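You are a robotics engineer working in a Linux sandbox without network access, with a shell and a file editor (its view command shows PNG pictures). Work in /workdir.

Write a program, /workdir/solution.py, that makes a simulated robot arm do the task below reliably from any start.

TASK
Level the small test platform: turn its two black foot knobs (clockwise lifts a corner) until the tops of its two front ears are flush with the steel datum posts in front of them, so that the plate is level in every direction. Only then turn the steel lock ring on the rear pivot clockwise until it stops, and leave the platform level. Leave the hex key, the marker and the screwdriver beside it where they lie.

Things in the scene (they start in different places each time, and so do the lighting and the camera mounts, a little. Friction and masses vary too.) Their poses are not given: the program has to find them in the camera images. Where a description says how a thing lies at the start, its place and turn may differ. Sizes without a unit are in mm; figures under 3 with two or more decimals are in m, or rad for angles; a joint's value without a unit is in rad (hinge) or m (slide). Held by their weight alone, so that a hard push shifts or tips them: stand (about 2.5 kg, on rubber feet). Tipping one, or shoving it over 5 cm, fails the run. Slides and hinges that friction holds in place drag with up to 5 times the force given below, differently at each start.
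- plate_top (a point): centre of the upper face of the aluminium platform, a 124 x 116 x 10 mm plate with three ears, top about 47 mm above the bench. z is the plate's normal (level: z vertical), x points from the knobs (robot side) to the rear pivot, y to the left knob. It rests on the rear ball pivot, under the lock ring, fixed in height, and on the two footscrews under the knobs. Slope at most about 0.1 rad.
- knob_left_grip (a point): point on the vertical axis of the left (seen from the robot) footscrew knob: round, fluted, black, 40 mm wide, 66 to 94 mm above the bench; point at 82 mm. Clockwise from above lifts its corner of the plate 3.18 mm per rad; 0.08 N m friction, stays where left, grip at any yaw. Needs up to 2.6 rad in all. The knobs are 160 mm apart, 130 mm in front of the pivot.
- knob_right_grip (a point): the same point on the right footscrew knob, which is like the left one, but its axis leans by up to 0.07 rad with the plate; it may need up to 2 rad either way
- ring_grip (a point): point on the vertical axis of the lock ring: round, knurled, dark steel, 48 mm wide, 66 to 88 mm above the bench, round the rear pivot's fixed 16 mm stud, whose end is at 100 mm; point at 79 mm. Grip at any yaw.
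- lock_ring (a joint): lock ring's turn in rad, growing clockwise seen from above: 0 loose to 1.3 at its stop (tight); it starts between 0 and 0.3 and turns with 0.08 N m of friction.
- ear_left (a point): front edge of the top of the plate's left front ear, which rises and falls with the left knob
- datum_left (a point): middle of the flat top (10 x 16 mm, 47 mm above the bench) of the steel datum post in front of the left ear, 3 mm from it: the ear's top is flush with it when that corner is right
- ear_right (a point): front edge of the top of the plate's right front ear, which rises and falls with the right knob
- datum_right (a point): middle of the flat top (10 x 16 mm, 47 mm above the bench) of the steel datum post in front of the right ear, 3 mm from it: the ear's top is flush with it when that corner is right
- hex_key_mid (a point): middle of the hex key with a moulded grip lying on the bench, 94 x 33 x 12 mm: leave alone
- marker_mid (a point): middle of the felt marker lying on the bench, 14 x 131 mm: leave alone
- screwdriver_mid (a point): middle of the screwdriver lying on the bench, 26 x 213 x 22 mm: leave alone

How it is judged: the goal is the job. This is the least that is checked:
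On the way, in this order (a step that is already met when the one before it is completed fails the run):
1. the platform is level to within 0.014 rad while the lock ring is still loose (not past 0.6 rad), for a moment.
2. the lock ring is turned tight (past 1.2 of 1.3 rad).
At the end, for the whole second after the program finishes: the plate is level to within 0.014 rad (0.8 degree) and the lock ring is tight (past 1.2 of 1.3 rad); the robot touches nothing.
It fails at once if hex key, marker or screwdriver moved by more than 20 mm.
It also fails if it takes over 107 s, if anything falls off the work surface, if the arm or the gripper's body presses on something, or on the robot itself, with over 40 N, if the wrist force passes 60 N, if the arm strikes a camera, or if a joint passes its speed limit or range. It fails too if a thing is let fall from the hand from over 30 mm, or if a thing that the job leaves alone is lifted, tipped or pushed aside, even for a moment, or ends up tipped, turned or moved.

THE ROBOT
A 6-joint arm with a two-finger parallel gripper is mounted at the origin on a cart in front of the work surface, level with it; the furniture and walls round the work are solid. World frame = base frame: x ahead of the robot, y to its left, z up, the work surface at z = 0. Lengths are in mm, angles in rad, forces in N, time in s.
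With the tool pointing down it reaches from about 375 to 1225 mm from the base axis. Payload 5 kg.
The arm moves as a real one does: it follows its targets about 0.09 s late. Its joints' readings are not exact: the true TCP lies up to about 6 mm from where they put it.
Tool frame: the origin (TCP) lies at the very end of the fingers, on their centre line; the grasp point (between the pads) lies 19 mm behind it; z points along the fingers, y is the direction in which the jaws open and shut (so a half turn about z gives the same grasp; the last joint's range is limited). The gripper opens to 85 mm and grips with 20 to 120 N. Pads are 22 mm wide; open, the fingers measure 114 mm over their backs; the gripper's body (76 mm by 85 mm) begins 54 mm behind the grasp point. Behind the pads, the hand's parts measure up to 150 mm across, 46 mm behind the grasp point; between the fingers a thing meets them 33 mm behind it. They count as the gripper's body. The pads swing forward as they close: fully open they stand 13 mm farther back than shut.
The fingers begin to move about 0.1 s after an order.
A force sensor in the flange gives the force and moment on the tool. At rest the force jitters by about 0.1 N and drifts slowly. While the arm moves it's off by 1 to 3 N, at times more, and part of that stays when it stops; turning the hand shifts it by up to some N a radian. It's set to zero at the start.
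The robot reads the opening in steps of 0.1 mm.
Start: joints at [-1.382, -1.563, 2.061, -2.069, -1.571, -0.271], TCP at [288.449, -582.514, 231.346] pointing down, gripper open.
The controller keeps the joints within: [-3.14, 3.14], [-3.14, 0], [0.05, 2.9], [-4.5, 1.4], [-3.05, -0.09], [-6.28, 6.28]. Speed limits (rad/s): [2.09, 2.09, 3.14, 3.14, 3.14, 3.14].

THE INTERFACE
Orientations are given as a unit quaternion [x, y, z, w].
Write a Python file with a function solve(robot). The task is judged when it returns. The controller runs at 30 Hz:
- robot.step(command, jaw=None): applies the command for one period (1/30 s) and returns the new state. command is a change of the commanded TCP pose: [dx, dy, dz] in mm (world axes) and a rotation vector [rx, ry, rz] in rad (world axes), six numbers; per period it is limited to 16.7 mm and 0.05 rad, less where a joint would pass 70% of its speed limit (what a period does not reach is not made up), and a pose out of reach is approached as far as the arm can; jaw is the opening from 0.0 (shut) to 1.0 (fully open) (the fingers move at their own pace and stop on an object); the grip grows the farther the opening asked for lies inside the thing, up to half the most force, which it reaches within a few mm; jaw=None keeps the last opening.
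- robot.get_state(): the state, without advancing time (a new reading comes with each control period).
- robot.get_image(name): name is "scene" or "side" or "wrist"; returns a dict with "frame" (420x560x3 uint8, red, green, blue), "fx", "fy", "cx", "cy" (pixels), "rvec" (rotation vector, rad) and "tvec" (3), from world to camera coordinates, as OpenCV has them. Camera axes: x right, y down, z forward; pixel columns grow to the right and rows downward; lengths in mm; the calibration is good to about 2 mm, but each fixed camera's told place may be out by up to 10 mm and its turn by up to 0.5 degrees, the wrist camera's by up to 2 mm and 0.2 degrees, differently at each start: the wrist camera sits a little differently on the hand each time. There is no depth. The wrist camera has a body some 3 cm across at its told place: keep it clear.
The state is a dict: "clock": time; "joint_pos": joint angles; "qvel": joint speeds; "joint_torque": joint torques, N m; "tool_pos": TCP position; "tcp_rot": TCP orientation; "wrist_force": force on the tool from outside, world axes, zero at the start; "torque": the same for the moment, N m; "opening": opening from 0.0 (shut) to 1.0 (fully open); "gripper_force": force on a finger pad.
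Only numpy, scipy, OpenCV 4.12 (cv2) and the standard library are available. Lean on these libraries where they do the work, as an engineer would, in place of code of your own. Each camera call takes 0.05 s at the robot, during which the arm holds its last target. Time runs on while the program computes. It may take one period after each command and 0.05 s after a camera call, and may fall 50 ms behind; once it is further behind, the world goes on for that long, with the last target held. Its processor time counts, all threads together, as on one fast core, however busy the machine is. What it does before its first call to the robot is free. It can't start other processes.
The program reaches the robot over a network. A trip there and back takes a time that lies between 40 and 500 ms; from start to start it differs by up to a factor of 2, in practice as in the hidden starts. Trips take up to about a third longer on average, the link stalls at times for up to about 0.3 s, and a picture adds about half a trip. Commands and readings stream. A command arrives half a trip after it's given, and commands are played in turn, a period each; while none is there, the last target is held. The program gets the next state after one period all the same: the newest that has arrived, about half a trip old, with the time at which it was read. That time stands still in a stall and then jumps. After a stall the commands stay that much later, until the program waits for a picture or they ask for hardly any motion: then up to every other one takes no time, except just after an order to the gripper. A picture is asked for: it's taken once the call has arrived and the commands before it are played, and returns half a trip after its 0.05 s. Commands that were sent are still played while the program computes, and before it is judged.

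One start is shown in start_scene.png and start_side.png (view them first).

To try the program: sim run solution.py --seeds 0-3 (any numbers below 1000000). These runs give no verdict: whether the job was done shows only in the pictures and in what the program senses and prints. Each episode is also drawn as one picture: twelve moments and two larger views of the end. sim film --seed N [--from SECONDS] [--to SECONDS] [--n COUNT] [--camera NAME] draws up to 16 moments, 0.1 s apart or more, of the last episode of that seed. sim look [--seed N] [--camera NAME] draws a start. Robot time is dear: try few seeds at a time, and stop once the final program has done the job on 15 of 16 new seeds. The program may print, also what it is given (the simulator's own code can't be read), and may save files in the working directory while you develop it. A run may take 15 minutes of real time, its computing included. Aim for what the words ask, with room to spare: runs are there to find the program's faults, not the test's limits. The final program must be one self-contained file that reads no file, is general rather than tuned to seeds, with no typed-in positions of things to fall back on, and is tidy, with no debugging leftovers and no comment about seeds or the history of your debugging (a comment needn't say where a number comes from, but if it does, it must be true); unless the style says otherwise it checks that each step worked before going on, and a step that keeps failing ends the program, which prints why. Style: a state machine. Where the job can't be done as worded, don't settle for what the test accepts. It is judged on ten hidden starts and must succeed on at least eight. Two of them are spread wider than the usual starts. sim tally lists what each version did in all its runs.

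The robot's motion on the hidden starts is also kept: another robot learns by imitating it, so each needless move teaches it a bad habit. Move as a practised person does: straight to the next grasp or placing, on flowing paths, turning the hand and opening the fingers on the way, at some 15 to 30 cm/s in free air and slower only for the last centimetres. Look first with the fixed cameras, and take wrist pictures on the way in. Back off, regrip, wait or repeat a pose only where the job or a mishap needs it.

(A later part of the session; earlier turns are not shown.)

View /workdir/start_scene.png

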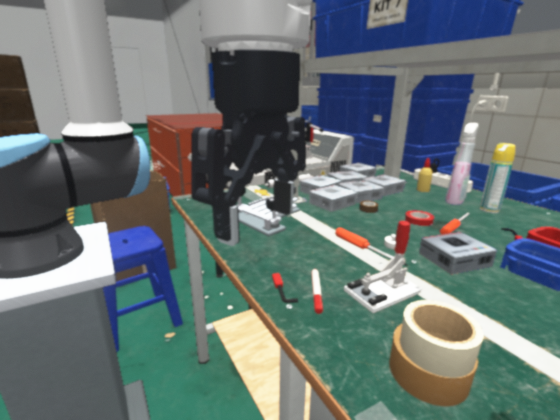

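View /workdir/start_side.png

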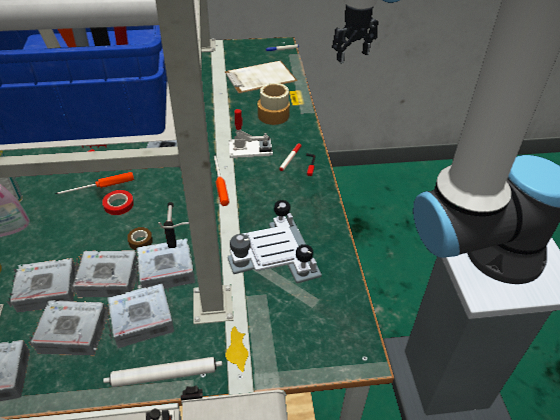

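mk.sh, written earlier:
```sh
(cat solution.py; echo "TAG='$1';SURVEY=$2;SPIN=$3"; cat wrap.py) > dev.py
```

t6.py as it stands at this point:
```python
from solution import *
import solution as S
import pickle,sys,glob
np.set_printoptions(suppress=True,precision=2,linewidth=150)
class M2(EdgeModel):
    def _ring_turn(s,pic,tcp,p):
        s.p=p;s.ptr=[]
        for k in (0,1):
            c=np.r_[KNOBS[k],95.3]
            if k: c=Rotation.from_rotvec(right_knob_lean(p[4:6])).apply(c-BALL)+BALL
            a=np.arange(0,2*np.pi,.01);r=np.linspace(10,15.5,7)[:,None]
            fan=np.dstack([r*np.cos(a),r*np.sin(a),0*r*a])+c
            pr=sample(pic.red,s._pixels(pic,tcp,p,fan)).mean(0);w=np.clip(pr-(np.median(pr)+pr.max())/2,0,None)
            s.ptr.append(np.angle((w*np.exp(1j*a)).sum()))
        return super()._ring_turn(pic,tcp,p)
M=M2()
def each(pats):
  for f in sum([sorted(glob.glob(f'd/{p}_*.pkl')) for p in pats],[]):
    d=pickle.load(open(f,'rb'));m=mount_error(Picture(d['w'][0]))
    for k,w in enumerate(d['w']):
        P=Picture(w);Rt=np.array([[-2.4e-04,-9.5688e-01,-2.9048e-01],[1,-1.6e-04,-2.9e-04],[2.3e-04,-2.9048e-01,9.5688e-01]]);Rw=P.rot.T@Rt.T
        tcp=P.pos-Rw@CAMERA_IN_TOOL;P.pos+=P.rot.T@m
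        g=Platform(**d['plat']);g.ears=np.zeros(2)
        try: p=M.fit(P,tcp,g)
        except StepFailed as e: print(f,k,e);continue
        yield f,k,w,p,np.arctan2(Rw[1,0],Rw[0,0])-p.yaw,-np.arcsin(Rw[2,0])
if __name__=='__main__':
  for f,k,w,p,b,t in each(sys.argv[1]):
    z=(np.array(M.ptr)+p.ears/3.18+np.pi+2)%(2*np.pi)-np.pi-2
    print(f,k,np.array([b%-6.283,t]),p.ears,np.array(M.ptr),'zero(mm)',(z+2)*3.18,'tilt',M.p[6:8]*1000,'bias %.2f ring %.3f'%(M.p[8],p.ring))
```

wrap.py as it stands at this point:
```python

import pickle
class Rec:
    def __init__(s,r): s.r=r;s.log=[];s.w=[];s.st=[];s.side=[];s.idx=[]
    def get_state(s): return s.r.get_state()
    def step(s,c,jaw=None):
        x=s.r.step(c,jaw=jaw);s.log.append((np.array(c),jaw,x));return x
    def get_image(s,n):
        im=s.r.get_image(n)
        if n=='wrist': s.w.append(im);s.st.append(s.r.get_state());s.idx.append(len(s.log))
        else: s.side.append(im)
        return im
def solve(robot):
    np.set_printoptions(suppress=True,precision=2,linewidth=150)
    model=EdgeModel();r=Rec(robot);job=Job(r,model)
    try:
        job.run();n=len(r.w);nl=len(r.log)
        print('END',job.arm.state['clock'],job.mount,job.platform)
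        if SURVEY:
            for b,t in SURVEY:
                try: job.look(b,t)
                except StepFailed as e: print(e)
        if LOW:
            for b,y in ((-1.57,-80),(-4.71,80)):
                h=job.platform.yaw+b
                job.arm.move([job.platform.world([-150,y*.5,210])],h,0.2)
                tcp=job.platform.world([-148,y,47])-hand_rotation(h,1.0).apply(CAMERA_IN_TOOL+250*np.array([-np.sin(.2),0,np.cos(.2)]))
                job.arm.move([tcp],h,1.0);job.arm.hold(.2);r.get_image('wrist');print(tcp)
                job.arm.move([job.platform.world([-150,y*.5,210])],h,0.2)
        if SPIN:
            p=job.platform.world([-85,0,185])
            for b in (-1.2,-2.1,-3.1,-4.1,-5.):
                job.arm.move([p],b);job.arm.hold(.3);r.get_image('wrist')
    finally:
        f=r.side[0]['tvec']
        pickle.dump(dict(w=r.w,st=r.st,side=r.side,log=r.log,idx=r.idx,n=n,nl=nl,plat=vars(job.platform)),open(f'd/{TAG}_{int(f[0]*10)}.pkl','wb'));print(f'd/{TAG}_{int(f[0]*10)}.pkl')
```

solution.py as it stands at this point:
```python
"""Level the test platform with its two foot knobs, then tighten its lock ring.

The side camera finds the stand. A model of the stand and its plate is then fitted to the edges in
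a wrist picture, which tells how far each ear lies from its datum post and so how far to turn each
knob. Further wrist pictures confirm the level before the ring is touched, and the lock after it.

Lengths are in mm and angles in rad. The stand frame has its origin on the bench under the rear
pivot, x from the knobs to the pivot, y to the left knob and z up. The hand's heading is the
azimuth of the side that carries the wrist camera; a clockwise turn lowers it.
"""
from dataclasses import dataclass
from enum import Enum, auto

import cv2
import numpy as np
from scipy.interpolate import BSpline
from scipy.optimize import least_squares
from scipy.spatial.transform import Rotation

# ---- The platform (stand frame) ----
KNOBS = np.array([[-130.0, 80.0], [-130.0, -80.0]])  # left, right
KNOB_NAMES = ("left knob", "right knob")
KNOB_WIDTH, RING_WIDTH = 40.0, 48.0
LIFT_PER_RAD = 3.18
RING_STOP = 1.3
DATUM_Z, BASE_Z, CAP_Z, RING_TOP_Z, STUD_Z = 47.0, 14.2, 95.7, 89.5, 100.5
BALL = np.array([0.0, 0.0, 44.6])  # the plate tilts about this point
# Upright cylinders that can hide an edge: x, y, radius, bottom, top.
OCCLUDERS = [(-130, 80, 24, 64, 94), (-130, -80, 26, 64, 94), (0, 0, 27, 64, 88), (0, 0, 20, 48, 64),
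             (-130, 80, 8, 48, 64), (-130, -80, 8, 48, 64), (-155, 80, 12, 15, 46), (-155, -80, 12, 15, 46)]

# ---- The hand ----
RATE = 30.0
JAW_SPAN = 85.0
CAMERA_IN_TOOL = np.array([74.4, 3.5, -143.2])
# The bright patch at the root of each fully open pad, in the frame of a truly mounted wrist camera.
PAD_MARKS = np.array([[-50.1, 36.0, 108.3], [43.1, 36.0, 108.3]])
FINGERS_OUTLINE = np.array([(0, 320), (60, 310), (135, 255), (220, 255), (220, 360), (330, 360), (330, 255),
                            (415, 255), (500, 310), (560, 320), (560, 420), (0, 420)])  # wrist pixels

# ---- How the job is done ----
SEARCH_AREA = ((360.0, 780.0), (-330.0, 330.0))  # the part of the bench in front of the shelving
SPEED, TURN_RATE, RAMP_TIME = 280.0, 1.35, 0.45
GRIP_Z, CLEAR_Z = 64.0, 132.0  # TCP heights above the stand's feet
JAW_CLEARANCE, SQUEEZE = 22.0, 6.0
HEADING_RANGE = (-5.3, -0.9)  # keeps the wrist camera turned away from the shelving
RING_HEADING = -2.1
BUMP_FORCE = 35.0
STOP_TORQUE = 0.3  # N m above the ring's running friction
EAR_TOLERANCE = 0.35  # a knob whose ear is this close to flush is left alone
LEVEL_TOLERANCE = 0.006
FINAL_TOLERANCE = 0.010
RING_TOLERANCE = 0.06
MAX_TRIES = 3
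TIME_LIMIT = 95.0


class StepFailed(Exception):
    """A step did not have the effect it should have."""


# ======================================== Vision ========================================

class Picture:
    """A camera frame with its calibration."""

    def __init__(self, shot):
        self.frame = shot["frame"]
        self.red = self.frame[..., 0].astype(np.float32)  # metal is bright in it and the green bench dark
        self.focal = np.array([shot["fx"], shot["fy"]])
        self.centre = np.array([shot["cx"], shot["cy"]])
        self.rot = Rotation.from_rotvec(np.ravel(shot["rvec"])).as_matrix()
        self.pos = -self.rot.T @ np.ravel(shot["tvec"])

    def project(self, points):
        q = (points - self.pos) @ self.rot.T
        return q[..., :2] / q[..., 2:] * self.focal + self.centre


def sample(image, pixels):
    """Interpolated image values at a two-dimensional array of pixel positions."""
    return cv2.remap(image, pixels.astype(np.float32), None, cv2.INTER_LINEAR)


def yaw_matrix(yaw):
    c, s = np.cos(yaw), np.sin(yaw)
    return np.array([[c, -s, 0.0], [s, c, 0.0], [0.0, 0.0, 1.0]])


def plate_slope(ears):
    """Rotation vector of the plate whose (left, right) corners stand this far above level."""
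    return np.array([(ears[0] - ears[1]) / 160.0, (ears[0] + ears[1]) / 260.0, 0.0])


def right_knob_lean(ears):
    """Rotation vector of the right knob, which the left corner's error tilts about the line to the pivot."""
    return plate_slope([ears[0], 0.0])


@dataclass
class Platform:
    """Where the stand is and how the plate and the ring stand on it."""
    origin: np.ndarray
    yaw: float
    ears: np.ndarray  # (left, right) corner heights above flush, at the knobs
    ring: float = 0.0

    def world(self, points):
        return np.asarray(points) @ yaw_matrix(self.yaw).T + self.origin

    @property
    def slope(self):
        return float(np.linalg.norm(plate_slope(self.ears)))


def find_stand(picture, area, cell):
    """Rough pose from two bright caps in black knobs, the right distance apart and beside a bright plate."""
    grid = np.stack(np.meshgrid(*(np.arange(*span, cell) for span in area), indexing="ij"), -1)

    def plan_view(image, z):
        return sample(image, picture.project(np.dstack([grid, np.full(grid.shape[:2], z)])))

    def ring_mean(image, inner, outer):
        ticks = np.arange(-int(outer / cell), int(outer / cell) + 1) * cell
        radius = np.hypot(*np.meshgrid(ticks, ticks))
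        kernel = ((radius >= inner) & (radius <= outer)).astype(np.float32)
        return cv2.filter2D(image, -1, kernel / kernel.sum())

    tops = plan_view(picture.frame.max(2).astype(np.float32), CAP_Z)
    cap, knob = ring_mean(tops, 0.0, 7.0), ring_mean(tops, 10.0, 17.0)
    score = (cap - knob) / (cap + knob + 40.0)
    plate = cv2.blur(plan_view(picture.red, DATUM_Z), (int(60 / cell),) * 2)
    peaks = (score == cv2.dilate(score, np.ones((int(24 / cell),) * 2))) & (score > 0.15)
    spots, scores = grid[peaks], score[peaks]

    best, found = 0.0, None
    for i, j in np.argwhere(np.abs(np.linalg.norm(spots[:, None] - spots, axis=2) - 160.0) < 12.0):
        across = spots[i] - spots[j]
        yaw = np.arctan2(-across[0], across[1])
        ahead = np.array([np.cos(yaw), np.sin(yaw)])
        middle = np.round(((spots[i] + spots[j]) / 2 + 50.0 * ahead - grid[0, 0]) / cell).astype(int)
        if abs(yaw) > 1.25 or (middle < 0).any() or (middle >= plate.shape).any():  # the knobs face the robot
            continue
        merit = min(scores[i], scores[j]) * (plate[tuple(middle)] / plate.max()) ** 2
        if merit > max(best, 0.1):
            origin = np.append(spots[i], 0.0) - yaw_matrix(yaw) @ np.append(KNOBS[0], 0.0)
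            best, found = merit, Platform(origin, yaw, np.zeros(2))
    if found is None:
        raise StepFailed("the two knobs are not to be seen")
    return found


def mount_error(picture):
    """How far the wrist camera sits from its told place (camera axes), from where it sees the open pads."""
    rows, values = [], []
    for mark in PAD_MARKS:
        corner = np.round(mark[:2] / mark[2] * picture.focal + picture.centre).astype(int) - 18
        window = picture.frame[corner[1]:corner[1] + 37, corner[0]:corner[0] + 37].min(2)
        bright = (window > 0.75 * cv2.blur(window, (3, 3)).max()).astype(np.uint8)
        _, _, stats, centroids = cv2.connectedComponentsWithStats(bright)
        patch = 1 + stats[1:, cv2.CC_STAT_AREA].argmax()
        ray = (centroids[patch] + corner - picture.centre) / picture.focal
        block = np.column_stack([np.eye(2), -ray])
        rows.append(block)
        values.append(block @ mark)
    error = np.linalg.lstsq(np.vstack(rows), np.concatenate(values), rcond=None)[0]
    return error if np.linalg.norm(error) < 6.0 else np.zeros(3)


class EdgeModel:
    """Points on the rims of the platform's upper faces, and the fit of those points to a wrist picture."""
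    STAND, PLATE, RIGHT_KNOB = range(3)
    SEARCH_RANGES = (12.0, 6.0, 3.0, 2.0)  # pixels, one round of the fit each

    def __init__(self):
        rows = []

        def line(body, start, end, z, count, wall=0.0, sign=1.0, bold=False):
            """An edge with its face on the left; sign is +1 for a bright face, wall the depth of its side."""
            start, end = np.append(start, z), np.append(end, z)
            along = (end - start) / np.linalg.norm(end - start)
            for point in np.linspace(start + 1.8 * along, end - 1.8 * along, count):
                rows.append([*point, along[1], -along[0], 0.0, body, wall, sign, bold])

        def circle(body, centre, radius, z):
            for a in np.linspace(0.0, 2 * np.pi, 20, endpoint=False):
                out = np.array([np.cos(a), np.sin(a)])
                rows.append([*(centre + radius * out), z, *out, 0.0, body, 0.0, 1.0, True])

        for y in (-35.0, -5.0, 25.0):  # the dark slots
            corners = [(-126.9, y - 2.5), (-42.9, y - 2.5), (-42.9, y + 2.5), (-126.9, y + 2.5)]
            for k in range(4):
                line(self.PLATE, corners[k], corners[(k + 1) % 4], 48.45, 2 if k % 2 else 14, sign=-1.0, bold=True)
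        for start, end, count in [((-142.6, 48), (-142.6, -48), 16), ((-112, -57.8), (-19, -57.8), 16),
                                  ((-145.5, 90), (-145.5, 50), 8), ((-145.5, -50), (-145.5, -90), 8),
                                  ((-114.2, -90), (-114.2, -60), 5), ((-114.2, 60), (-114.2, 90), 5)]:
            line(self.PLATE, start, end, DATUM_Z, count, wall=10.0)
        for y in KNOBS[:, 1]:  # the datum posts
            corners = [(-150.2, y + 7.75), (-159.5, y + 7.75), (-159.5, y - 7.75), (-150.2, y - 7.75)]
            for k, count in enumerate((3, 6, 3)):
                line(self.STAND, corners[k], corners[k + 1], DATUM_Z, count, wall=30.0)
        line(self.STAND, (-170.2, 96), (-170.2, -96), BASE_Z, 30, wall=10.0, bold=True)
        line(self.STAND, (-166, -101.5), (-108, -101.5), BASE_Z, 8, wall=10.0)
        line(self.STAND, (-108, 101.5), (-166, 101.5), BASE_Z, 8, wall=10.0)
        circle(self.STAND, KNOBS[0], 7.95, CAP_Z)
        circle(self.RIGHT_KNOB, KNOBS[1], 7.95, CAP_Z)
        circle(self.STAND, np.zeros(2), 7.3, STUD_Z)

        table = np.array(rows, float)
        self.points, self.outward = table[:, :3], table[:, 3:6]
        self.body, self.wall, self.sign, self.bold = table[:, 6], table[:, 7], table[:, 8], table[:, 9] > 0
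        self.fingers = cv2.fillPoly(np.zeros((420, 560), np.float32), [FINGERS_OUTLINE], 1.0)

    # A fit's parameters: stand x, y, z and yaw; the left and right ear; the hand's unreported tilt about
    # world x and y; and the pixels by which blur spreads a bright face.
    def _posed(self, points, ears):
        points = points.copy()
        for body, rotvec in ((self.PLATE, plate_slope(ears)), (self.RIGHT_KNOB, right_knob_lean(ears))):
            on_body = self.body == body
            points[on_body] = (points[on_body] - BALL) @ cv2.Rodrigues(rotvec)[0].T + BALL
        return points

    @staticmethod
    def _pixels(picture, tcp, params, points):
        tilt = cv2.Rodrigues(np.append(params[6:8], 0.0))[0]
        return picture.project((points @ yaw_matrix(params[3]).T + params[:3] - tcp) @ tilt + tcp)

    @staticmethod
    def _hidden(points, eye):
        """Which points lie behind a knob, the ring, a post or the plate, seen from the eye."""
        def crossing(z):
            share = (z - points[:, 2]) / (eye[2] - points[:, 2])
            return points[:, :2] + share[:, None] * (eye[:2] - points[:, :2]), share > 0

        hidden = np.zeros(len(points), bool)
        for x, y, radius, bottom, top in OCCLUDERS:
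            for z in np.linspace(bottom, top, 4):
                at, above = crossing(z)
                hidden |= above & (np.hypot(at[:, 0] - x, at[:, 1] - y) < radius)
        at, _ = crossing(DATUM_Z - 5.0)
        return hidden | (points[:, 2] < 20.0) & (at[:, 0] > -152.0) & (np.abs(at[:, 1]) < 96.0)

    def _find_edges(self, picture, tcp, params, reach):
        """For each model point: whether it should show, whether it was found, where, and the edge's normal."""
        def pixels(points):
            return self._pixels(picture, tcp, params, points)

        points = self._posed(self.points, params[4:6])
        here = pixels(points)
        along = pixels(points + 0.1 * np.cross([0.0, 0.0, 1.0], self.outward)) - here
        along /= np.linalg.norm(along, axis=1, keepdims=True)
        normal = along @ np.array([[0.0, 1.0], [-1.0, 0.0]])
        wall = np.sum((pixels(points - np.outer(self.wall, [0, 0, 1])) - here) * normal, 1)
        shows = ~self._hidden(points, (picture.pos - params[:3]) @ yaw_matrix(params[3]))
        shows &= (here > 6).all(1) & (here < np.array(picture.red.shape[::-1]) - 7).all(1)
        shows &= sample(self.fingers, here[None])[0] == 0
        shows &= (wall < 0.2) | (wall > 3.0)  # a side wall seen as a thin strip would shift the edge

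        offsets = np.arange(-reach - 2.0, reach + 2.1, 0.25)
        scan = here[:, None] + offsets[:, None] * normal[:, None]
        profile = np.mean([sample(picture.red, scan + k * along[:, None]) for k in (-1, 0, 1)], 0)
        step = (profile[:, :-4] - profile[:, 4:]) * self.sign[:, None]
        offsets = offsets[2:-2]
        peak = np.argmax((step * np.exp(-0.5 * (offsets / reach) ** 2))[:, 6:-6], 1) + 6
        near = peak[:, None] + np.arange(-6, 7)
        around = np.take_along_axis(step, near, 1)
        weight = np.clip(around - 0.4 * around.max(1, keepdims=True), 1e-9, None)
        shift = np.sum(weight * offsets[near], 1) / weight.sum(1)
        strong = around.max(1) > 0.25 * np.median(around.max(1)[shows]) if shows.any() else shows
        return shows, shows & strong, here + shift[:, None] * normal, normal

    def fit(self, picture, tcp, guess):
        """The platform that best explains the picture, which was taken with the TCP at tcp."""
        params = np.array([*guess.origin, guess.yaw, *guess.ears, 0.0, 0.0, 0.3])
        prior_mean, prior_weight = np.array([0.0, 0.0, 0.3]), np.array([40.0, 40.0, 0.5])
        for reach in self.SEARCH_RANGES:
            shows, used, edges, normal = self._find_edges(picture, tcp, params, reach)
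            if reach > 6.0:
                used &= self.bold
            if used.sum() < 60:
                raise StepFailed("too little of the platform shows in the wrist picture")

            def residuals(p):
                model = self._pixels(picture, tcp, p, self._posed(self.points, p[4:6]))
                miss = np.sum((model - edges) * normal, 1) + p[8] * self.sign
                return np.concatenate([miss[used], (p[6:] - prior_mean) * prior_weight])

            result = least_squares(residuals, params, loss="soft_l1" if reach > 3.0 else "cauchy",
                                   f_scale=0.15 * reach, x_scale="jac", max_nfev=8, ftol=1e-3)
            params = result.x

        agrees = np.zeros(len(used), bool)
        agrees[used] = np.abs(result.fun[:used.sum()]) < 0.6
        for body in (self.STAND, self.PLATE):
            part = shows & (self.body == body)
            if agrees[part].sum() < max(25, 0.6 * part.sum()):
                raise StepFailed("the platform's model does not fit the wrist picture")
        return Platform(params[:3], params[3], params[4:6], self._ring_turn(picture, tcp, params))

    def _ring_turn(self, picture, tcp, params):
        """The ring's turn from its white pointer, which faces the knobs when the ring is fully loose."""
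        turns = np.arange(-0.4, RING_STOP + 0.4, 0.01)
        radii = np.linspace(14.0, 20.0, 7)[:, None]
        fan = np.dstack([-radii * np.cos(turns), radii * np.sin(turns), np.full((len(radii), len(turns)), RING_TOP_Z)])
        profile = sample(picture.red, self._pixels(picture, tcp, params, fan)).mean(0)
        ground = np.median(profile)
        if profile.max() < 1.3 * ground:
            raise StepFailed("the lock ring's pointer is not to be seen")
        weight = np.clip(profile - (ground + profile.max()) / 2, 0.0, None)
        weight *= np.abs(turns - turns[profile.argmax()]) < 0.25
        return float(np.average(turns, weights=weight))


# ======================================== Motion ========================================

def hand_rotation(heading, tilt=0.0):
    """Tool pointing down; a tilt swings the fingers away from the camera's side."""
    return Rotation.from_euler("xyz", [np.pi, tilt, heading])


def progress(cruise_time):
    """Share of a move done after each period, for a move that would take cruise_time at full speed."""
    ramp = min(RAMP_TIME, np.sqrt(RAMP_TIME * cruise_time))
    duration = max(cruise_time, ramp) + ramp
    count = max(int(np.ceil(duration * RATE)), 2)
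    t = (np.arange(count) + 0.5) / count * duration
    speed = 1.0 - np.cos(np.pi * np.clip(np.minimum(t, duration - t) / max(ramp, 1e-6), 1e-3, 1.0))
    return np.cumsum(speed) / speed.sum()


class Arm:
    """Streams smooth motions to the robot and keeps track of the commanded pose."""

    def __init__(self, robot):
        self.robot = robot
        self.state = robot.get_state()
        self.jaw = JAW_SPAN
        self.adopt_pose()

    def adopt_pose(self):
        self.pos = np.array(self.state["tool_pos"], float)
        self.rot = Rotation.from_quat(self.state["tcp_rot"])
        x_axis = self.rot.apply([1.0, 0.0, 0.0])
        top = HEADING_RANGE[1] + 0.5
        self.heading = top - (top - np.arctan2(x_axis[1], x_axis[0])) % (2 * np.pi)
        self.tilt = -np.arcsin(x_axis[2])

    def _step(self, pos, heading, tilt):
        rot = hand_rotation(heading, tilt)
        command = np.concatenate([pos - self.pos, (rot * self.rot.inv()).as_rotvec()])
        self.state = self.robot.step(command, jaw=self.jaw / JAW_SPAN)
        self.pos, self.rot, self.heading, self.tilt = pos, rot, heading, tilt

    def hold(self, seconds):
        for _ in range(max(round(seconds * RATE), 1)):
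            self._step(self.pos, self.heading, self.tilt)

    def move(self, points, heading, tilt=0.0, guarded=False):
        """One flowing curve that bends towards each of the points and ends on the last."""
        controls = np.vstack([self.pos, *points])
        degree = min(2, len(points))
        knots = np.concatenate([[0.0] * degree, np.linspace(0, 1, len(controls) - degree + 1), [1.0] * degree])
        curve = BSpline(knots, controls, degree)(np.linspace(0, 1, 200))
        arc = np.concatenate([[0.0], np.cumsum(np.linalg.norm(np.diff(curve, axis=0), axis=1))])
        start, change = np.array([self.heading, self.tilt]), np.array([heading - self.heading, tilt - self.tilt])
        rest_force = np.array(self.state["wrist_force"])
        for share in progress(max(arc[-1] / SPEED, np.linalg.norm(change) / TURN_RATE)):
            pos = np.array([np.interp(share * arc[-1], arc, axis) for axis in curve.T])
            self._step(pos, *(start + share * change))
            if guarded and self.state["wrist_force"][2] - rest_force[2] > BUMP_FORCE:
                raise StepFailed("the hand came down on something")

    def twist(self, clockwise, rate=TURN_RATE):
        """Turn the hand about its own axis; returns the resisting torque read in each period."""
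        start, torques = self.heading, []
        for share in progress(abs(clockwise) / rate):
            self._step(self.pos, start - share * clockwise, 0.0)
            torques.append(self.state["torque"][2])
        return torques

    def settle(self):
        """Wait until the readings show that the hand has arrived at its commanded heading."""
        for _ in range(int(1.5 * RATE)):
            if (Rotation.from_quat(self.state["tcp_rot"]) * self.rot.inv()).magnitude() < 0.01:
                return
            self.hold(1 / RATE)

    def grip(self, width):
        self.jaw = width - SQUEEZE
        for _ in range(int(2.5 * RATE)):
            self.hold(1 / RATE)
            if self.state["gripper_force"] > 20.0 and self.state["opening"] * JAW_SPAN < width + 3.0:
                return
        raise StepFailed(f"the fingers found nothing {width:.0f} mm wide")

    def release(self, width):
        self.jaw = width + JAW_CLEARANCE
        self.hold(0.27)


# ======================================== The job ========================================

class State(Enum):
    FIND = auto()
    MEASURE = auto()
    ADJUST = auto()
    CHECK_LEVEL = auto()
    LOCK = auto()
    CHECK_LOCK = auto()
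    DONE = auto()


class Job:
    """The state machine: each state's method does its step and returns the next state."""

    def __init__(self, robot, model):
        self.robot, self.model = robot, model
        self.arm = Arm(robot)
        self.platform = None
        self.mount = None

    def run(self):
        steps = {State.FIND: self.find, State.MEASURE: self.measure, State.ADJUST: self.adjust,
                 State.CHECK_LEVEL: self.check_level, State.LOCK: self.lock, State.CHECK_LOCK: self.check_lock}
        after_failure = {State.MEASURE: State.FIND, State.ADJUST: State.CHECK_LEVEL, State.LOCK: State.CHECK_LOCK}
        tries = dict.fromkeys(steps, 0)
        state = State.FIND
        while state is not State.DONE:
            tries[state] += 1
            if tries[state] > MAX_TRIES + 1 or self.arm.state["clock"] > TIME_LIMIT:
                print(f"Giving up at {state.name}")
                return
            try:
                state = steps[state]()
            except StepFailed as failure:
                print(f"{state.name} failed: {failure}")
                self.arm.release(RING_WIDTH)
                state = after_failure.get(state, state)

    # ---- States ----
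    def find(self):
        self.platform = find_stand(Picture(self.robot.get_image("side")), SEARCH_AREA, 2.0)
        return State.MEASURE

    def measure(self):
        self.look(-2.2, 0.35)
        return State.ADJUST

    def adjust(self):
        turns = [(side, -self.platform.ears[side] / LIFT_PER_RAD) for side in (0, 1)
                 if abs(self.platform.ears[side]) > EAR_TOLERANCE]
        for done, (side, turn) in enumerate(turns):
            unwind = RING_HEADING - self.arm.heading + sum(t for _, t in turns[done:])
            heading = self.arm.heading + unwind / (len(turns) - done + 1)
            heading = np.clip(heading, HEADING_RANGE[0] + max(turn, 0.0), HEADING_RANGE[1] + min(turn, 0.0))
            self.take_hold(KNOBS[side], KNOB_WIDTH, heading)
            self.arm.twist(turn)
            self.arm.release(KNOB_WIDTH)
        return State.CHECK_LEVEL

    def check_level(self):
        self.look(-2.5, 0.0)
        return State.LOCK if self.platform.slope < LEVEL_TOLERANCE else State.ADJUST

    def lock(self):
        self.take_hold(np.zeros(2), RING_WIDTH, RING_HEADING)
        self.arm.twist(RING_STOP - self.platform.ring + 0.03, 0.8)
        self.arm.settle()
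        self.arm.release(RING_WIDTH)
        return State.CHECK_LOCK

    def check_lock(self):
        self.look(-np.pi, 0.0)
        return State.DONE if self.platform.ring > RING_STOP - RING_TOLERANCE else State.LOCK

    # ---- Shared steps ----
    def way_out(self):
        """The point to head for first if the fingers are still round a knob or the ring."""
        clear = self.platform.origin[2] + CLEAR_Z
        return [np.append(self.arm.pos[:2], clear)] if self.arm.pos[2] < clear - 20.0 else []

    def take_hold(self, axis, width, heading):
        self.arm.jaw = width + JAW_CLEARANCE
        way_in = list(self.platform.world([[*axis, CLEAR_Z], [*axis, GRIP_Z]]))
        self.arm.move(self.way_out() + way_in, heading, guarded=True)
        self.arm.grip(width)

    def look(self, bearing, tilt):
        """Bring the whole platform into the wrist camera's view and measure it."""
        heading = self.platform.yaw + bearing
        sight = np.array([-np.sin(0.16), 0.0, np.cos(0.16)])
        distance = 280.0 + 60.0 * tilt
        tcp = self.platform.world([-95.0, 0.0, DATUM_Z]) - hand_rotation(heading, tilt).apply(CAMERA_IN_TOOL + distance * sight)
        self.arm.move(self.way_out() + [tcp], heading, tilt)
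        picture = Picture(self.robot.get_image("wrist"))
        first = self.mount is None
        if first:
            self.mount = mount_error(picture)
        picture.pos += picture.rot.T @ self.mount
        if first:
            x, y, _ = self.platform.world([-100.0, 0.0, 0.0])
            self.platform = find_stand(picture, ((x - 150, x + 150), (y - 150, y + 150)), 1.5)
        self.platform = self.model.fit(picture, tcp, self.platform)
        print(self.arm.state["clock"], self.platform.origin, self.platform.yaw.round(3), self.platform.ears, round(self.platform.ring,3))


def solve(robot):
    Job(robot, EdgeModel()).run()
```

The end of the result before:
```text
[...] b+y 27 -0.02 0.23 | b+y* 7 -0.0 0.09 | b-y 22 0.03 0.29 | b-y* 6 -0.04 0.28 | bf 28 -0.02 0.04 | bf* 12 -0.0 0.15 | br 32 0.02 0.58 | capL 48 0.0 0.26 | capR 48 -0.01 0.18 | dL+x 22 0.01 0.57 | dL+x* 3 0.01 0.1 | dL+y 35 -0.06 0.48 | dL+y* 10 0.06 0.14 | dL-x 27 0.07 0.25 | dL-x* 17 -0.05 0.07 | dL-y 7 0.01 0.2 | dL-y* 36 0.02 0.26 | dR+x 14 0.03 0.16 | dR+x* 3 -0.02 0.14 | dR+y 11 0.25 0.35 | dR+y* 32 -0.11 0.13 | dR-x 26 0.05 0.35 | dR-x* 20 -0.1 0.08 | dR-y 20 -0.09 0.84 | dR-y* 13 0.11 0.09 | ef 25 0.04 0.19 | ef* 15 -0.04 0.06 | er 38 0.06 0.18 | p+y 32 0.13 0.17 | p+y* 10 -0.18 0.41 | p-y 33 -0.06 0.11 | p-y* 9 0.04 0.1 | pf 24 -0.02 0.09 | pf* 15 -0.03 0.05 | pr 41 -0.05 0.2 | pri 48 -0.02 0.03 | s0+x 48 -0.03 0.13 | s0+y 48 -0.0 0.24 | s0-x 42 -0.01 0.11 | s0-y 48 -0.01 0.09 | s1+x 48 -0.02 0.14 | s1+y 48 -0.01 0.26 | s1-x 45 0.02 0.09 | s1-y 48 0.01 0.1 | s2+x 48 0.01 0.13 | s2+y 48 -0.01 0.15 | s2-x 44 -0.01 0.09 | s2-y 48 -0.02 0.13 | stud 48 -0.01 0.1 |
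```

```bash
cd /workdir; python3 - <<'E'
s=open('solution.py').read()
def rep(a,b):
    global s
    assert a in s,a
    s=s.replace(a,b)
rep("47.0, 14.2, 95.7, 89.5, 100.5","47.0, 14.1, 95.6, 89.2, 100.0")
rep("0.0, 44.6]","0.0, 43.0]")
rep('''def plate_slope(ears):
    """Rotation vector of the plate whose (left, right) corners stand this far above level."""
    return np.array([(ears[0] - ears[1]) / 160.0, (ears[0] + ears[1]) / 260.0, 0.0])


def right_knob_lean(ears):
    """Rotation vector of the right knob, which the left corner's error tilts about the line to the pivot."""
    return plate_slope([ears[0], 0.0])
''','''def tilts(ears):
    """Rotations of the right knob and of the plate when the (left, right) corners stand this far above flush.

    Each corner swings about the line from the pivot to the other knob.
    """
    left = cv2.Rodrigues(ears[0] * np.array([1 / 160, 1 / 260, 0.0]))[0]
    right = cv2.Rodrigues(ears[1] * np.array([-1 / 160, 1 / 260, 0.0]))[0]
    return left, left @ right
''')
rep("float(np.linalg.norm(plate_slope(self.ears)))","float(np.hypot(*tilts(self.ears)[1][:2, 2]))")
rep('''        for body, rotvec in ((self.PLATE, plate_slope(ears)), (self.RIGHT_KNOB, right_knob_lean(ears))):''','''        for body, tilt in zip((self.RIGHT_KNOB, self.PLATE), tilts(ears)):''')
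rep("@ cv2.Rodrigues(rotvec)[0].T + BALL","@ tilt.T + BALL")
rep("[(-126.9, y - 2.5), (-42.9, y - 2.5), (-42.9, y + 2.5), (-126.9, y + 2.5)]","[(-127.0, y - 2.55), (-42.9, y - 2.55), (-42.9, y + 2.55), (-127.0, y + 2.55)]")
rep("48.45","48.0");rep("-142.6","-142.5");rep("-57.8","-57.7");rep("-114.2","-114.4");rep("end, DATUM_Z, count, wall=10.0","end, 46.55, count, wall=10.0")
rep("-150.2","-150.3");rep("7.75","7.7");rep("-170.2","-170.35");rep("101.5","101.4");rep("7.95","7.9");rep("7.3, STUD","7.2, STUD")
rep("0.0, 0.0, 0.3]","0.0, 0.0, 0.4]")
open('solution.py','w').write(s)
s=open('t6.py').read()
rep("Rotation.from_rotvec(right_knob_lean(p[4:6])).apply(c-BALL)","tilts(p[4:6])[0]@(c-BALL)")
s=s[:s.index("if __name__")]+'''if __name__=='__main__':
  T={}
  for f,k,w,p,b,t in each(sys.argv[1]):
    z=(np.array(M.ptr)+p.ears/3.18+np.pi+1.9)%(2*np.pi)-np.pi
    if t<.8: T.setdefault((round(b%-6.283,1),round(t,1),k==0),[]).append(z*3.18)
    if len(sys.argv)>2: print(f,k,np.array([b%-6.283,t]),p.ears,'truth',p.ears-z*3.18,'err',z*3.18,'tilt',M.p[6:8]*1000,'bias %.2f ring %.3f'%(M.p[8],p.ring))
  for k in sorted(T): print(*k,*T[k])
'''
open('t6.py','w').write(s)
E
python3 t6.py abc
cat > t7.py <<'E'
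from t6 import *
for f,k,w,p,b,t in each('c'):
  if t>.8:
    P=Picture(w);d=pickle.load(open(f,'rb'));Rt=np.array([[-2.4e-04,-9.5688e-01,-2.9048e-01],[1,-1.6e-04,-2.9e-04],[2.3e-04,-2.9048e-01,9.5688e-01]]);tcp=P.pos-P.rot.T@Rt.T@CAMERA_IN_TOOL;P.pos+=P.rot.T@mount_error(Picture(d['w'][0]))
    s=np.sign(np.sin(b));out=[]
    for name,y,x0,x1,z0,z1 in(('base stem underside',25*s,-90,15,-2,10),('plate underside',58*s,-105,-25,33,41)):
      xs=np.arange(x0,x1,1.);zs=np.arange(z0,z1,.1);X,Z=np.meshgrid(xs,zs,indexing='ij')
      I=sample(P.red,M._pixels(P,tcp,M.p,np.dstack([X,X*0+y,Z])));G=abs(cv2.GaussianBlur(I[:,6:]-I[:,:-6],(5,3),0));e=zs[3:-3][G.argmax(1)]
      from scipy.stats import theilslopes
      out.append((name,round(theilslopes(e,xs)[0],4),round(np.median(e),2)))
    print(f,k,p.ears,out)
E
python3 t7.py
```

```text
d/c_5538.pkl 7 the platform's model does not fit the wrist picture
-4.7 0.0 False [0.09 0.27]
-4.6 0.5 False [-0.24  0.21] [-0.42  0.24] [-0.2   0.32]
-4.0 0.5 False [-0.1   0.33] [-0.21  0.22] [-0.17  0.17]
-4.0 0.6 False [-0.2   0.14] [-0.17  0.1 ]
-3.8 0.0 False [0.11 0.01]
-3.1 0.0 False [0.14 0.29] [ 0.2 -0.2] [ 0.01 -0.43] [ 0.18 -0.07]
-3.1 0.5 False [-0.22 -0.19] [-0.11  0.11] [-0.17 -0.13] [-0.22 -0.21] [-0.04  0.08]
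-2.8 0.0 False [0.03 0.34]
-2.5 0.0 False [0.06 0.3 ] [0.13 0.28] [0.1  0.25] [0.14 0.28] [0.02 0.54] [0.15 0.35] [-0.27 -0.5 ] [-0.27 -0.34] [ 0.12 -0.25] [ 0.05 -0.24]
-2.3 0.5 False [-0.04  0.28] [-0.01  0.38] [-0.02  0.29]
-2.3 0.6 False [-0.18  0.15] [-0.07  0.4 ]
-2.2 0.3 True [0.1  0.34] [0.07 0.46] [0.1  0.33] [0.02 0.21] [-0.05  0.65]
-1.8 0.0 False [-7.65  0.25]
-1.5 0.5 False [0.05 0.  ] [0.05 0.42] [0.04 0.07]
-0.9 0.0 False [-0.08  0.4 ]
d/c_5537.pkl 7 [-0.34  0.9 ] [('base stem underside', np.float64(-0.0167), np.float64(3.6)), ('plate underside', np.float64(-0.02), np.float64(39.7))]
d/c_5537.pkl 8 [0.61 2.77] [('base stem underside', np.float64(-0.0062), np.float64(4.5)), ('plate underside', np.float64(-0.0091), np.float64(37.9))]
d/c_5538.pkl 7 the platform's model does not fit the wrist picture
d/c_5538.pkl 8 [0.13 2.26] [('base stem underside', np.float64(0.0), np.float64(5.0)), ('plate underside', np.float64(-0.0111), np.float64(38.6))]
```

```bash
cd /workdir; python3 - <<'E'
s=open('solution.py').read()
def rep(a,b):
    global s
    assert a in s,a
    s=s.replace(a,b)
rep('KNOB_NAMES = ("left knob", "right knob")\n','')
a=s.index("# ---- How the job");b=s.index("class StepFailed")
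s=s[:a]+'''# ---- How the job is done ----
SEARCH_AREA = ((340.0, 780.0), (-350.0, 350.0))  # the part of the bench in front of the shelving
SPEED, TURN_RATE, RING_RATE, RAMP_TIME = 280.0, 1.3, 0.9, 0.45
GRIP_Z, CLEAR_Z = 64.0, 132.0  # TCP heights above the stand's feet
JAW_CLEARANCE, SQUEEZE = 22.0, 6.0
HEADING_RANGE = (-5.3, -0.9)  # keeps the wrist camera turned away from the shelving
RING_HEADING = -2.1
# Wrist views as (heading in the stand frame, tilt). Heights show best in a slanted view.
FIRST_VIEW, LEVEL_VIEW, LAST_VIEW = (-1.7, 0.5), (-2.95, 0.35), (-np.pi, 0.0)
BUMP_FORCE = 30.0
STOP_TORQUE = 0.55  # N m, more than the ring's friction ever takes
STOP_PRESS = 0.035  # turn of the hand beyond the ring's expected stop
EAR_TOLERANCE = 0.35  # a knob whose ear is this close to flush is left alone
LEVEL_TOLERANCE, FINAL_TOLERANCE = 0.007, 0.012
RING_TOLERANCE = 0.06
MAX_TRIES = 4
TIME_LIMIT = 92.0


'''+s[b:]
rep('''    """A camera frame with its calibration."""

    def __init__(self, shot):
        self.frame = shot["frame"]
''','''    """A camera frame with its calibration; blind is the outline of a part of it to ignore."""

    def __init__(self, shot, blind=None):
        self.frame = shot["frame"]
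        self.blind = np.zeros(self.frame.shape[:2], np.float32)
        if blind is not None:
            cv2.fillPoly(self.blind, [blind], 1.0)
''')
rep("(cap + knob + 40.0)\n","(cap + knob + 40.0) * (plan_view(picture.blind, CAP_Z) == 0)\n")
rep("        self.fingers = cv2.fillPoly(np.zeros((420, 560), np.float32), [FINGERS_OUTLINE], 1.0)\n","")
rep("sample(self.fingers,","sample(picture.blind,")
rep('''from where it sees the open pads."""''','''from where it sees the open pads.

    A result too large to be a mounting error is dropped.
    """''')
rep('''        window = picture.frame''','''        window = picture.frame''')
rep('''sign is +1 for a bright face, wall the depth of its side."""''','''sign is +1 for a bright face, wall the depth of its side.

            Only bold edges, which have no look-alike near them, steer the first round of the fit.
            """''')
rep("            if reach > 6.0:\n","            if reach == self.SEARCH_RANGES[0]:\n")
rep("hidden | (points[:, 2] < 20.0) & (at[:, 0] > -152.0) & (np.abs(at[:, 1]) < 96.0)","hidden | ((points[:, 2] < 20.0) & (at[:, 0] > -152.0) & (np.abs(at[:, 1]) < 96.0))")
rep('''        fan = np.dstack([-radii * np.cos(turns), radii * np.sin(turns), np.full((len(radii), len(turns)), RING_TOP_Z)])
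''','''        fan = np.dstack(np.broadcast_arrays(-radii * np.cos(turns), radii * np.sin(turns), RING_TOP_Z))
''')
a=s.index("class Arm:")
s=s[:a]+'''class Arm:
    """Streams smooth motions to the robot and keeps track of the commanded pose."""

    def __init__(self, robot):
        self.robot = robot
        self.state = robot.get_state()
        self.jaw = JAW_SPAN
        self._adopt_pose()

    def _adopt_pose(self):
        self.pos = np.array(self.state["tool_pos"], float)
        self.rot = Rotation.from_quat(self.state["tcp_rot"])
        x_axis = self.rot.apply([1.0, 0.0, 0.0])
        self.heading = np.arctan2(x_axis[1], x_axis[0]) % (-2 * np.pi)
        self.tilt = -np.arcsin(x_axis[2])

    def _step(self, pos, heading, tilt):
        rot = hand_rotation(heading, tilt)
        command = np.concatenate([pos - self.pos, (rot * self.rot.inv()).as_rotvec()])
        self.state = self.robot.step(command, jaw=self.jaw / JAW_SPAN)
        self.pos, self.rot, self.heading, self.tilt = pos, rot, heading, tilt

    def _wait_for(self, condition, seconds):
        """Hold still until the condition is met; False if the time runs out first."""
        for _ in range(round(seconds * RATE)):
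            if condition():
                return True
            self._step(self.pos, self.heading, self.tilt)
        return False

    def _arrived(self, distance, angle):
        turn_left = (Rotation.from_quat(self.state["tcp_rot"]) * self.rot.inv()).magnitude()
        return np.linalg.norm(self.state["tool_pos"] - self.pos) < distance and turn_left < angle

    def confirm_pose(self):
        """Check that the arm is where it was sent; if it fell short, go on from where it is."""
        self.state = self.robot.get_state()
        if not self._wait_for(lambda: self._arrived(2.0, 0.02), 1.5):
            self._adopt_pose()

    def move(self, points, heading, tilt=0.0, guarded=False):
        """One flowing curve that bends towards each of the points and ends on the last."""
        controls = np.vstack([self.pos, *points])
        degree = min(2, len(points))
        knots = np.concatenate([[0.0] * degree, np.linspace(0, 1, len(controls) - degree + 1), [1.0] * degree])
        curve = BSpline(knots, controls, degree)(np.linspace(0, 1, 200))
        arc = np.concatenate([[0.0], np.cumsum(np.linalg.norm(np.diff(curve, axis=0), axis=1))])
        start, change = np.array([self.heading, self.tilt]), np.array([heading - self.heading, tilt - self.tilt])
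        for share in progress(max(arc[-1] / SPEED, np.linalg.norm(change) / TURN_RATE)):
            pos = np.array([np.interp(share * arc[-1], arc, axis) for axis in curve.T])
            self._step(pos, *(start + share * change))
            if guarded and self.state["gripper_force"] < 1.0 and self.state["wrist_force"][2] > BUMP_FORCE:
                raise StepFailed("the hand came down on something")

    def twist(self, clockwise, rate):
        """Turn the upright hand about its own axis."""
        start = self.heading
        for share in progress(abs(clockwise) / rate):
            self._step(self.pos, start - share * clockwise, 0.0)

    def twist_to_stop(self, clockwise):
        """Turn to a stop that is expected after this angle, and a little more until it is felt."""
        free_torque = self.state["torque"][2]

        def stopped():
            return self.state["torque"][2] - free_torque > STOP_TORQUE

        for angle in (clockwise + STOP_PRESS, *[STOP_PRESS] * MAX_TRIES):
            self.twist(angle, RING_RATE)
            self._wait_for(lambda: stopped() or self._arrived(3.0, 0.002), 1.5)
            if stopped():
                return
        raise StepFailed("no stop was felt")

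    def grip(self, width):
        def holding():
            return self.state["gripper_force"] > 20.0 and self.state["opening"] * JAW_SPAN < width + 3.0

        self.jaw = width - SQUEEZE
        if not self._wait_for(holding, 2.5):
            raise StepFailed(f"the fingers found nothing {width:.0f} mm wide")

    def release(self, width):
        self.jaw = max(self.jaw, width + JAW_CLEARANCE)
        for _ in range(8):  # until the pads have left the thing
            self._step(self.pos, self.heading, self.tilt)


# ======================================== The job ========================================

class State(Enum):
    FIND = auto()
    MEASURE = auto()
    ADJUST = auto()
    CHECK_LEVEL = auto()
    LOCK = auto()
    CHECK_LOCK = auto()
    DONE = auto()
    FAILED = auto()


class Job:
    """The state machine: each state's method does its step and returns the next state."""

    def __init__(self, robot, model):
        self.robot, self.model = robot, model
        self.arm = Arm(robot)
        self.platform = None
        self.mount = None  # the wrist camera's mounting error, from its first picture
        self.bad_views = 0

    def run(self):
        # For each state: its step, and the state to go on with if the step fails.
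        table = {State.FIND: (self.find, State.FIND),
                 State.MEASURE: (self.measure, State.FIND),
                 State.ADJUST: (self.adjust, State.CHECK_LEVEL),
                 State.CHECK_LEVEL: (self.check_level, State.CHECK_LEVEL),
                 State.LOCK: (self.lock, State.CHECK_LOCK),
                 State.CHECK_LOCK: (self.check_lock, State.CHECK_LOCK)}
        tries = dict.fromkeys(table, 0)
        state = State.FIND
        while state in table:
            step, fallback = table[state]
            tries[state] += 1
            if tries[state] > MAX_TRIES:
                state = self.give_up(f"{state.name} was tried {MAX_TRIES} times without getting further")
            elif self.arm.state["clock"] > TIME_LIMIT:
                state = self.give_up(f"no time is left for {state.name}")
            else:
                try:
                    state = step()
                except StepFailed as failure:
                    print(f"{state.name} failed: {failure}")
                    self.arm.release(RING_WIDTH)
                    state = fallback

    # ---- States ----
    def find(self):
        self.platform = find_stand(Picture(self.robot.get_image("side")), SEARCH_AREA, 2.0)
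        return State.MEASURE

    def measure(self):
        self.look(FIRST_VIEW, known=False)
        return State.ADJUST

    def adjust(self):
        """Turn each knob by what its ear lacks, the left one first because that sets the right one upright."""
        turns = [(knob, -ear / LIFT_PER_RAD) for knob, ear in zip(KNOBS, self.platform.ears)
                 if abs(ear) > EAR_TOLERANCE]
        for done, (knob, turn) in enumerate(turns):
            # The moves still to come share the job of winding the wrist back.
            wind_back = self.platform.yaw + LEVEL_VIEW[0] - self.arm.heading + sum(t for _, t in turns[done:])
            heading = self.arm.heading + wind_back / (len(turns) - done + 1)
            heading = np.clip(heading, HEADING_RANGE[0] + max(turn, 0.0), HEADING_RANGE[1] + min(turn, 0.0))
            self.take_hold(knob, KNOB_WIDTH, heading)
            self.arm.twist(turn, TURN_RATE)
            self.arm.release(KNOB_WIDTH)
        self.platform.ears = np.zeros(2)
        return State.CHECK_LEVEL

    def check_level(self):
        self.look(LEVEL_VIEW)
        if self.platform.slope < LEVEL_TOLERANCE:
            return State.LOCK
        print(f"The plate still slopes by {self.platform.slope:.3f} rad")
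        return State.ADJUST

    def lock(self):
        self.take_hold(np.zeros(2), RING_WIDTH, RING_HEADING)
        self.arm.twist_to_stop(max(RING_STOP - self.platform.ring, 0.0))
        self.arm.release(RING_WIDTH)
        return State.CHECK_LOCK

    def check_lock(self):
        self.look(LAST_VIEW)
        if self.platform.ring < RING_STOP - RING_TOLERANCE:
            print(f"The ring is only at {self.platform.ring:.2f} rad")
            return State.LOCK
        if self.platform.slope > FINAL_TOLERANCE:
            return self.give_up(f"the locked plate slopes by {self.platform.slope:.3f} rad")
        print(f"Done: slope {self.platform.slope:.4f} rad, ring at {self.platform.ring:.2f} rad")
        return State.DONE

    def give_up(self, reason):
        print(f"Giving up: {reason}")
        if self.platform is not None and self.way_out():
            self.arm.move(self.way_out(), self.arm.heading)
        return State.FAILED

    # ---- Shared steps ----
    def way_out(self):
        """The point to head for first if the fingers are still round a knob or the ring."""
        clear = self.platform.origin[2] + CLEAR_Z
        return [np.append(self.arm.pos[:2], clear)] if self.arm.pos[2] < clear - 20.0 else []

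    def take_hold(self, axis, width, heading):
        self.arm.jaw = width + JAW_CLEARANCE
        way_in = list(self.platform.world([[*axis, CLEAR_Z], [*axis, GRIP_Z]]))
        self.arm.move(self.way_out() + way_in, heading, guarded=True)
        self.arm.grip(width)

    def look(self, view, known=True):
        """Bring the whole platform into the wrist camera's view and measure it.

        Unless its place is known closely, it is first searched for in the picture. After a picture that
        could not be used, the next is taken from a little farther off and from another side.
        """
        heading, tilt = self.platform.yaw + view[0] - 0.2 * self.bad_views, view[1]
        sight = np.array([-0.16, 0.0, 0.99]) * (280.0 + 60.0 * tilt + 15.0 * self.bad_views)  # tool axes
        middle = self.platform.world([-95.0, 0.0, DATUM_Z])
        tcp = middle - hand_rotation(heading, tilt).apply(CAMERA_IN_TOOL + sight)
        self.arm.move(self.way_out() + [tcp], heading, tilt)

        picture = Picture(self.robot.get_image("wrist"), FINGERS_OUTLINE)
        self.arm.confirm_pose()
        if self.mount is None:
            self.mount = mount_error(picture)
        picture.pos += picture.rot.T @ self.mount
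        try:
            guess = self.platform
            if self.bad_views or not known:
                guess = find_stand(picture, [(c - 160.0, c + 160.0) for c in middle[:2]], 1.5)
            self.platform = self.model.fit(picture, self.arm.pos, guess)
        except StepFailed:
            self.bad_views += 1
            raise
        self.bad_views = 0


def solve(robot):
    Job(robot, EdgeModel()).run()
'''
open('solution.py','w').write(s)
s=open('wrap.py').read()
rep("job.look(b,t)","job.look((b,t))")
rep("print('END',job.arm.state['clock'],job.mount,job.platform)","print('END',job.arm.state['clock'],job.mount,job.platform.origin,round(job.platform.yaw,2),'q3max %.2f q6max %.2f tz %.2f'%(max(x['joint_pos'][2] for _,_,x in r.log),max(x['joint_pos'][5] for _,_,x in r.log),max(x['torque'][2] for _,_,x in r.log)))")
open('wrap.py','w').write(s)
s=open('t6.py').read()
rep("P=Picture(w);Rt","P=Picture(w,FINGERS_OUTLINE);Rt")
rep("        s.p=p;","        s.p=p;sh,us,ed,no=s._find_edges(pic,tcp,p,2.);mi=abs(((s._pixels(pic,tcp,p,s._posed(s.points,p[4:6]))-ed)*no).sum(1)+p[8]*s.sign)<.6;s.ag=np.array([(mi&us)[sh&(s.body==b)].mean() for b in (0,1)]);")
rep("'tilt',M.p[6:8]*1000,","'slope %.4f'%Platform(0,0,p.ears-z*3.18).slope,'agree',M.ag,p.origin,'%.3f'%p.yaw,")
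open('t6.py','w').write(s)
E
sh mk.sh d "[]" 0 0; sim run dev.py --seeds 102,112,116,130; python3 t6.py d v
```

```text
seed 102: ran (30.92 s, 0.05 s of it while the program computed)
  peaks (forces smoothed over 0.04 s; joint_speed as a share of its limit): {'wrist_N': 16.53, 'joint_speed': 0.47}
  printed:
    The plate still slopes by 0.007 rad
    Giving up: the locked plate slopes by 0.016 rad
    END 29.55 [-0.47  1.5  -1.39] [622.28  94.59   3.13] 0.33 q3max 2.50 q6max 4.92 tz 1.45
    d/d_5735.pkl
seed 112: ran (22.46 s, 0.11 s of it while the program computed)
  peaks (forces smoothed over 0.04 s; joint_speed as a share of its limit): {'wrist_N': 17.4, 'joint_speed': 0.51}
  printed:
    Done: slope 0.0042 rad, ring at 1.30 rad
    END 21.025 [-1.86  0.51  0.79] [629.13 -75.12   2.97] -0.19 q3max 2.51 q6max 4.95 tz 1.51
    d/d_5574.pkl
seed 116: ran (21.55 s, 0.05 s of it while the program computed)
  peaks (forces smoothed over 0.04 s; joint_speed as a share of its limit): {'wrist_N': 13.8, 'joint_speed': 0.49}
  printed:
    Done: slope 0.0039 rad, ring at 1.30 rad
    END 20.1417 [0.38 1.96 0.25] [597.02 170.89   2.96] 0.61 q3max 2.52 q6max 4.68 tz 1.27
    d/d_5561.pkl
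seed 130: ran (20.52 s, 0.1 s of it while the program computed)
  peaks (forces smoothed over 0.04 s; joint_speed as a share of its limit): {'wrist_N': 19.43, 'joint_speed': 0.51}
  printed:
    Done: slope 0.0020 rad, ring at 1.30 rad
    END 19.1 [-2.46 -0.56 -0.25] [ 587.99 -220.25    2.86] -0.09 q3max 2.50 q6max 3.75 tz 1.38
    d/d_5719.pkl
seed 102 drawn, picture: /workdir/pics/film_12_102.png
seed 112 drawn, picture: /workdir/pics/film_12_112.png
seed 116 drawn, picture: /workdir/pics/film_12_116.png
seed 130 drawn, picture: /workdir/pics/film_12_130.png
4 run
d/d_5561.pkl 0 [-1.71  0.5 ] [-12.12  -4.63] truth [-12.05  -4.91] err [-0.07  0.28] slope 0.0789 agree [0.97 0.99] [596.71 171.07   2.27] 0.617 bias 0.44 ring 0.087
d/d_5561.pkl 1 [-2.96  0.35] [0.12 0.15] truth [ 0.07 -0.19] err [0.05 0.33] slope 0.0016 agree [0.97 1.  ] [596.36 171.29   2.38] 0.619 bias 0.47 ring 0.094
d/d_5561.pkl 2 [-3.14  0.  ] [ 0.16 -0.4 ] truth [ 0.07 -0.18] err [ 0.09 -0.22] slope 0.0016 agree [0.99 1.  ] [597.02 170.9    2.96] 0.613 bias 0.41 ring 1.304
d/d_5574.pkl 0 [-1.71  0.5 ] [-13.8   -6.04] truth [-14.22  -6.32] err [0.42 0.28] slope 0.0930 agree [0.94 0.99] [629.31 -74.96   2.08] -0.192 bias 0.36 ring 0.153
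d/d_5574.pkl 1 [-2.96  0.35] [-0.5  -0.17] truth [-0.34 -0.19] err [-0.16  0.02] slope 0.0022 agree [0.79 1.  ] [629.08 -74.58   2.76] -0.186 bias 0.46 ring 0.147
d/d_5574.pkl 2 [-3.13  0.  ] [-0.64 -0.23] truth [-0.32 -0.17] err [-0.31 -0.06] slope 0.0021 agree [0.99 0.99] [629.13 -75.12   2.96] -0.194 bias 0.42 ring 1.305
d/d_5719.pkl 0 [-1.72  0.5 ] [-11.02  -6.05] truth [-10.95  -6.67] err [-0.07  0.62] slope 0.0728 agree [0.88 0.99] [ 588.32 -220.41    2.04] -0.091 bias 0.37 ring 0.015
d/d_5719.pkl 1 [-2.96  0.35] [ 0.03 -0.03] truth [ 0.09 -0.56] err [-0.06  0.53] slope 0.0044 agree [0.87 1.  ] [ 587.84 -219.65    2.55] -0.083 bias 0.45 ring 0.003
d/d_5719.pkl 2 [-3.14  0.  ] [-0.06 -0.29] truth [ 0.1  -0.55] err [-0.15  0.26] slope 0.0044 agree [0.99 0.99] [ 587.99 -220.25    2.85] -0.090 bias 0.36 ring 1.305
d/d_5735.pkl 0 [-1.72  0.5 ] [-12.25 -10.55] truth [-11.81 -10.78] err [-0.43  0.23] slope 0.0870 agree [0.92 0.97] [622.08  94.64   1.61] 0.332 bias 0.35 ring 0.040
d/d_5735.pkl 1 [-2.96  0.35] [1.08 0.7 ] truth [ 0.53 -0.2 ] err [0.55 0.9 ] slope 0.0047 agree [0.89 0.94] [621.44  94.97   2.23] 0.338 bias 0.38 ring 0.034
d/d_5735.pkl 2 [-2.95  0.35] [-0.02  0.12] truth [-0.56 -0.94] err [0.54 1.06] slope 0.0063 agree [0.91 0.95] [621.5   95.03   2.25] 0.338 bias 0.38 ring 0.033
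d/d_5735.pkl 3 [-3.14  0.  ] [-0.84 -2.36] truth [-0.56 -0.96] err [-0.28 -1.4 ] slope 0.0063 agree [1.   0.85] [622.28  94.59   3.13] 0.332 bias 0.33 ring 1.290
-3.1 0.0 False [ 0.09 -0.22] [-0.31 -0.06] [-0.15  0.26] [-0.28 -1.4 ]
-3.0 0.3 False [0.05 0.33] [-0.16  0.02] [-0.06  0.53] [0.55 0.9 ]
-2.9 0.3 False [0.54 1.06]
-1.7 0.5 True [-0.07  0.28] [0.42 0.28] [-0.07  0.62] [-0.43  0.23]
```

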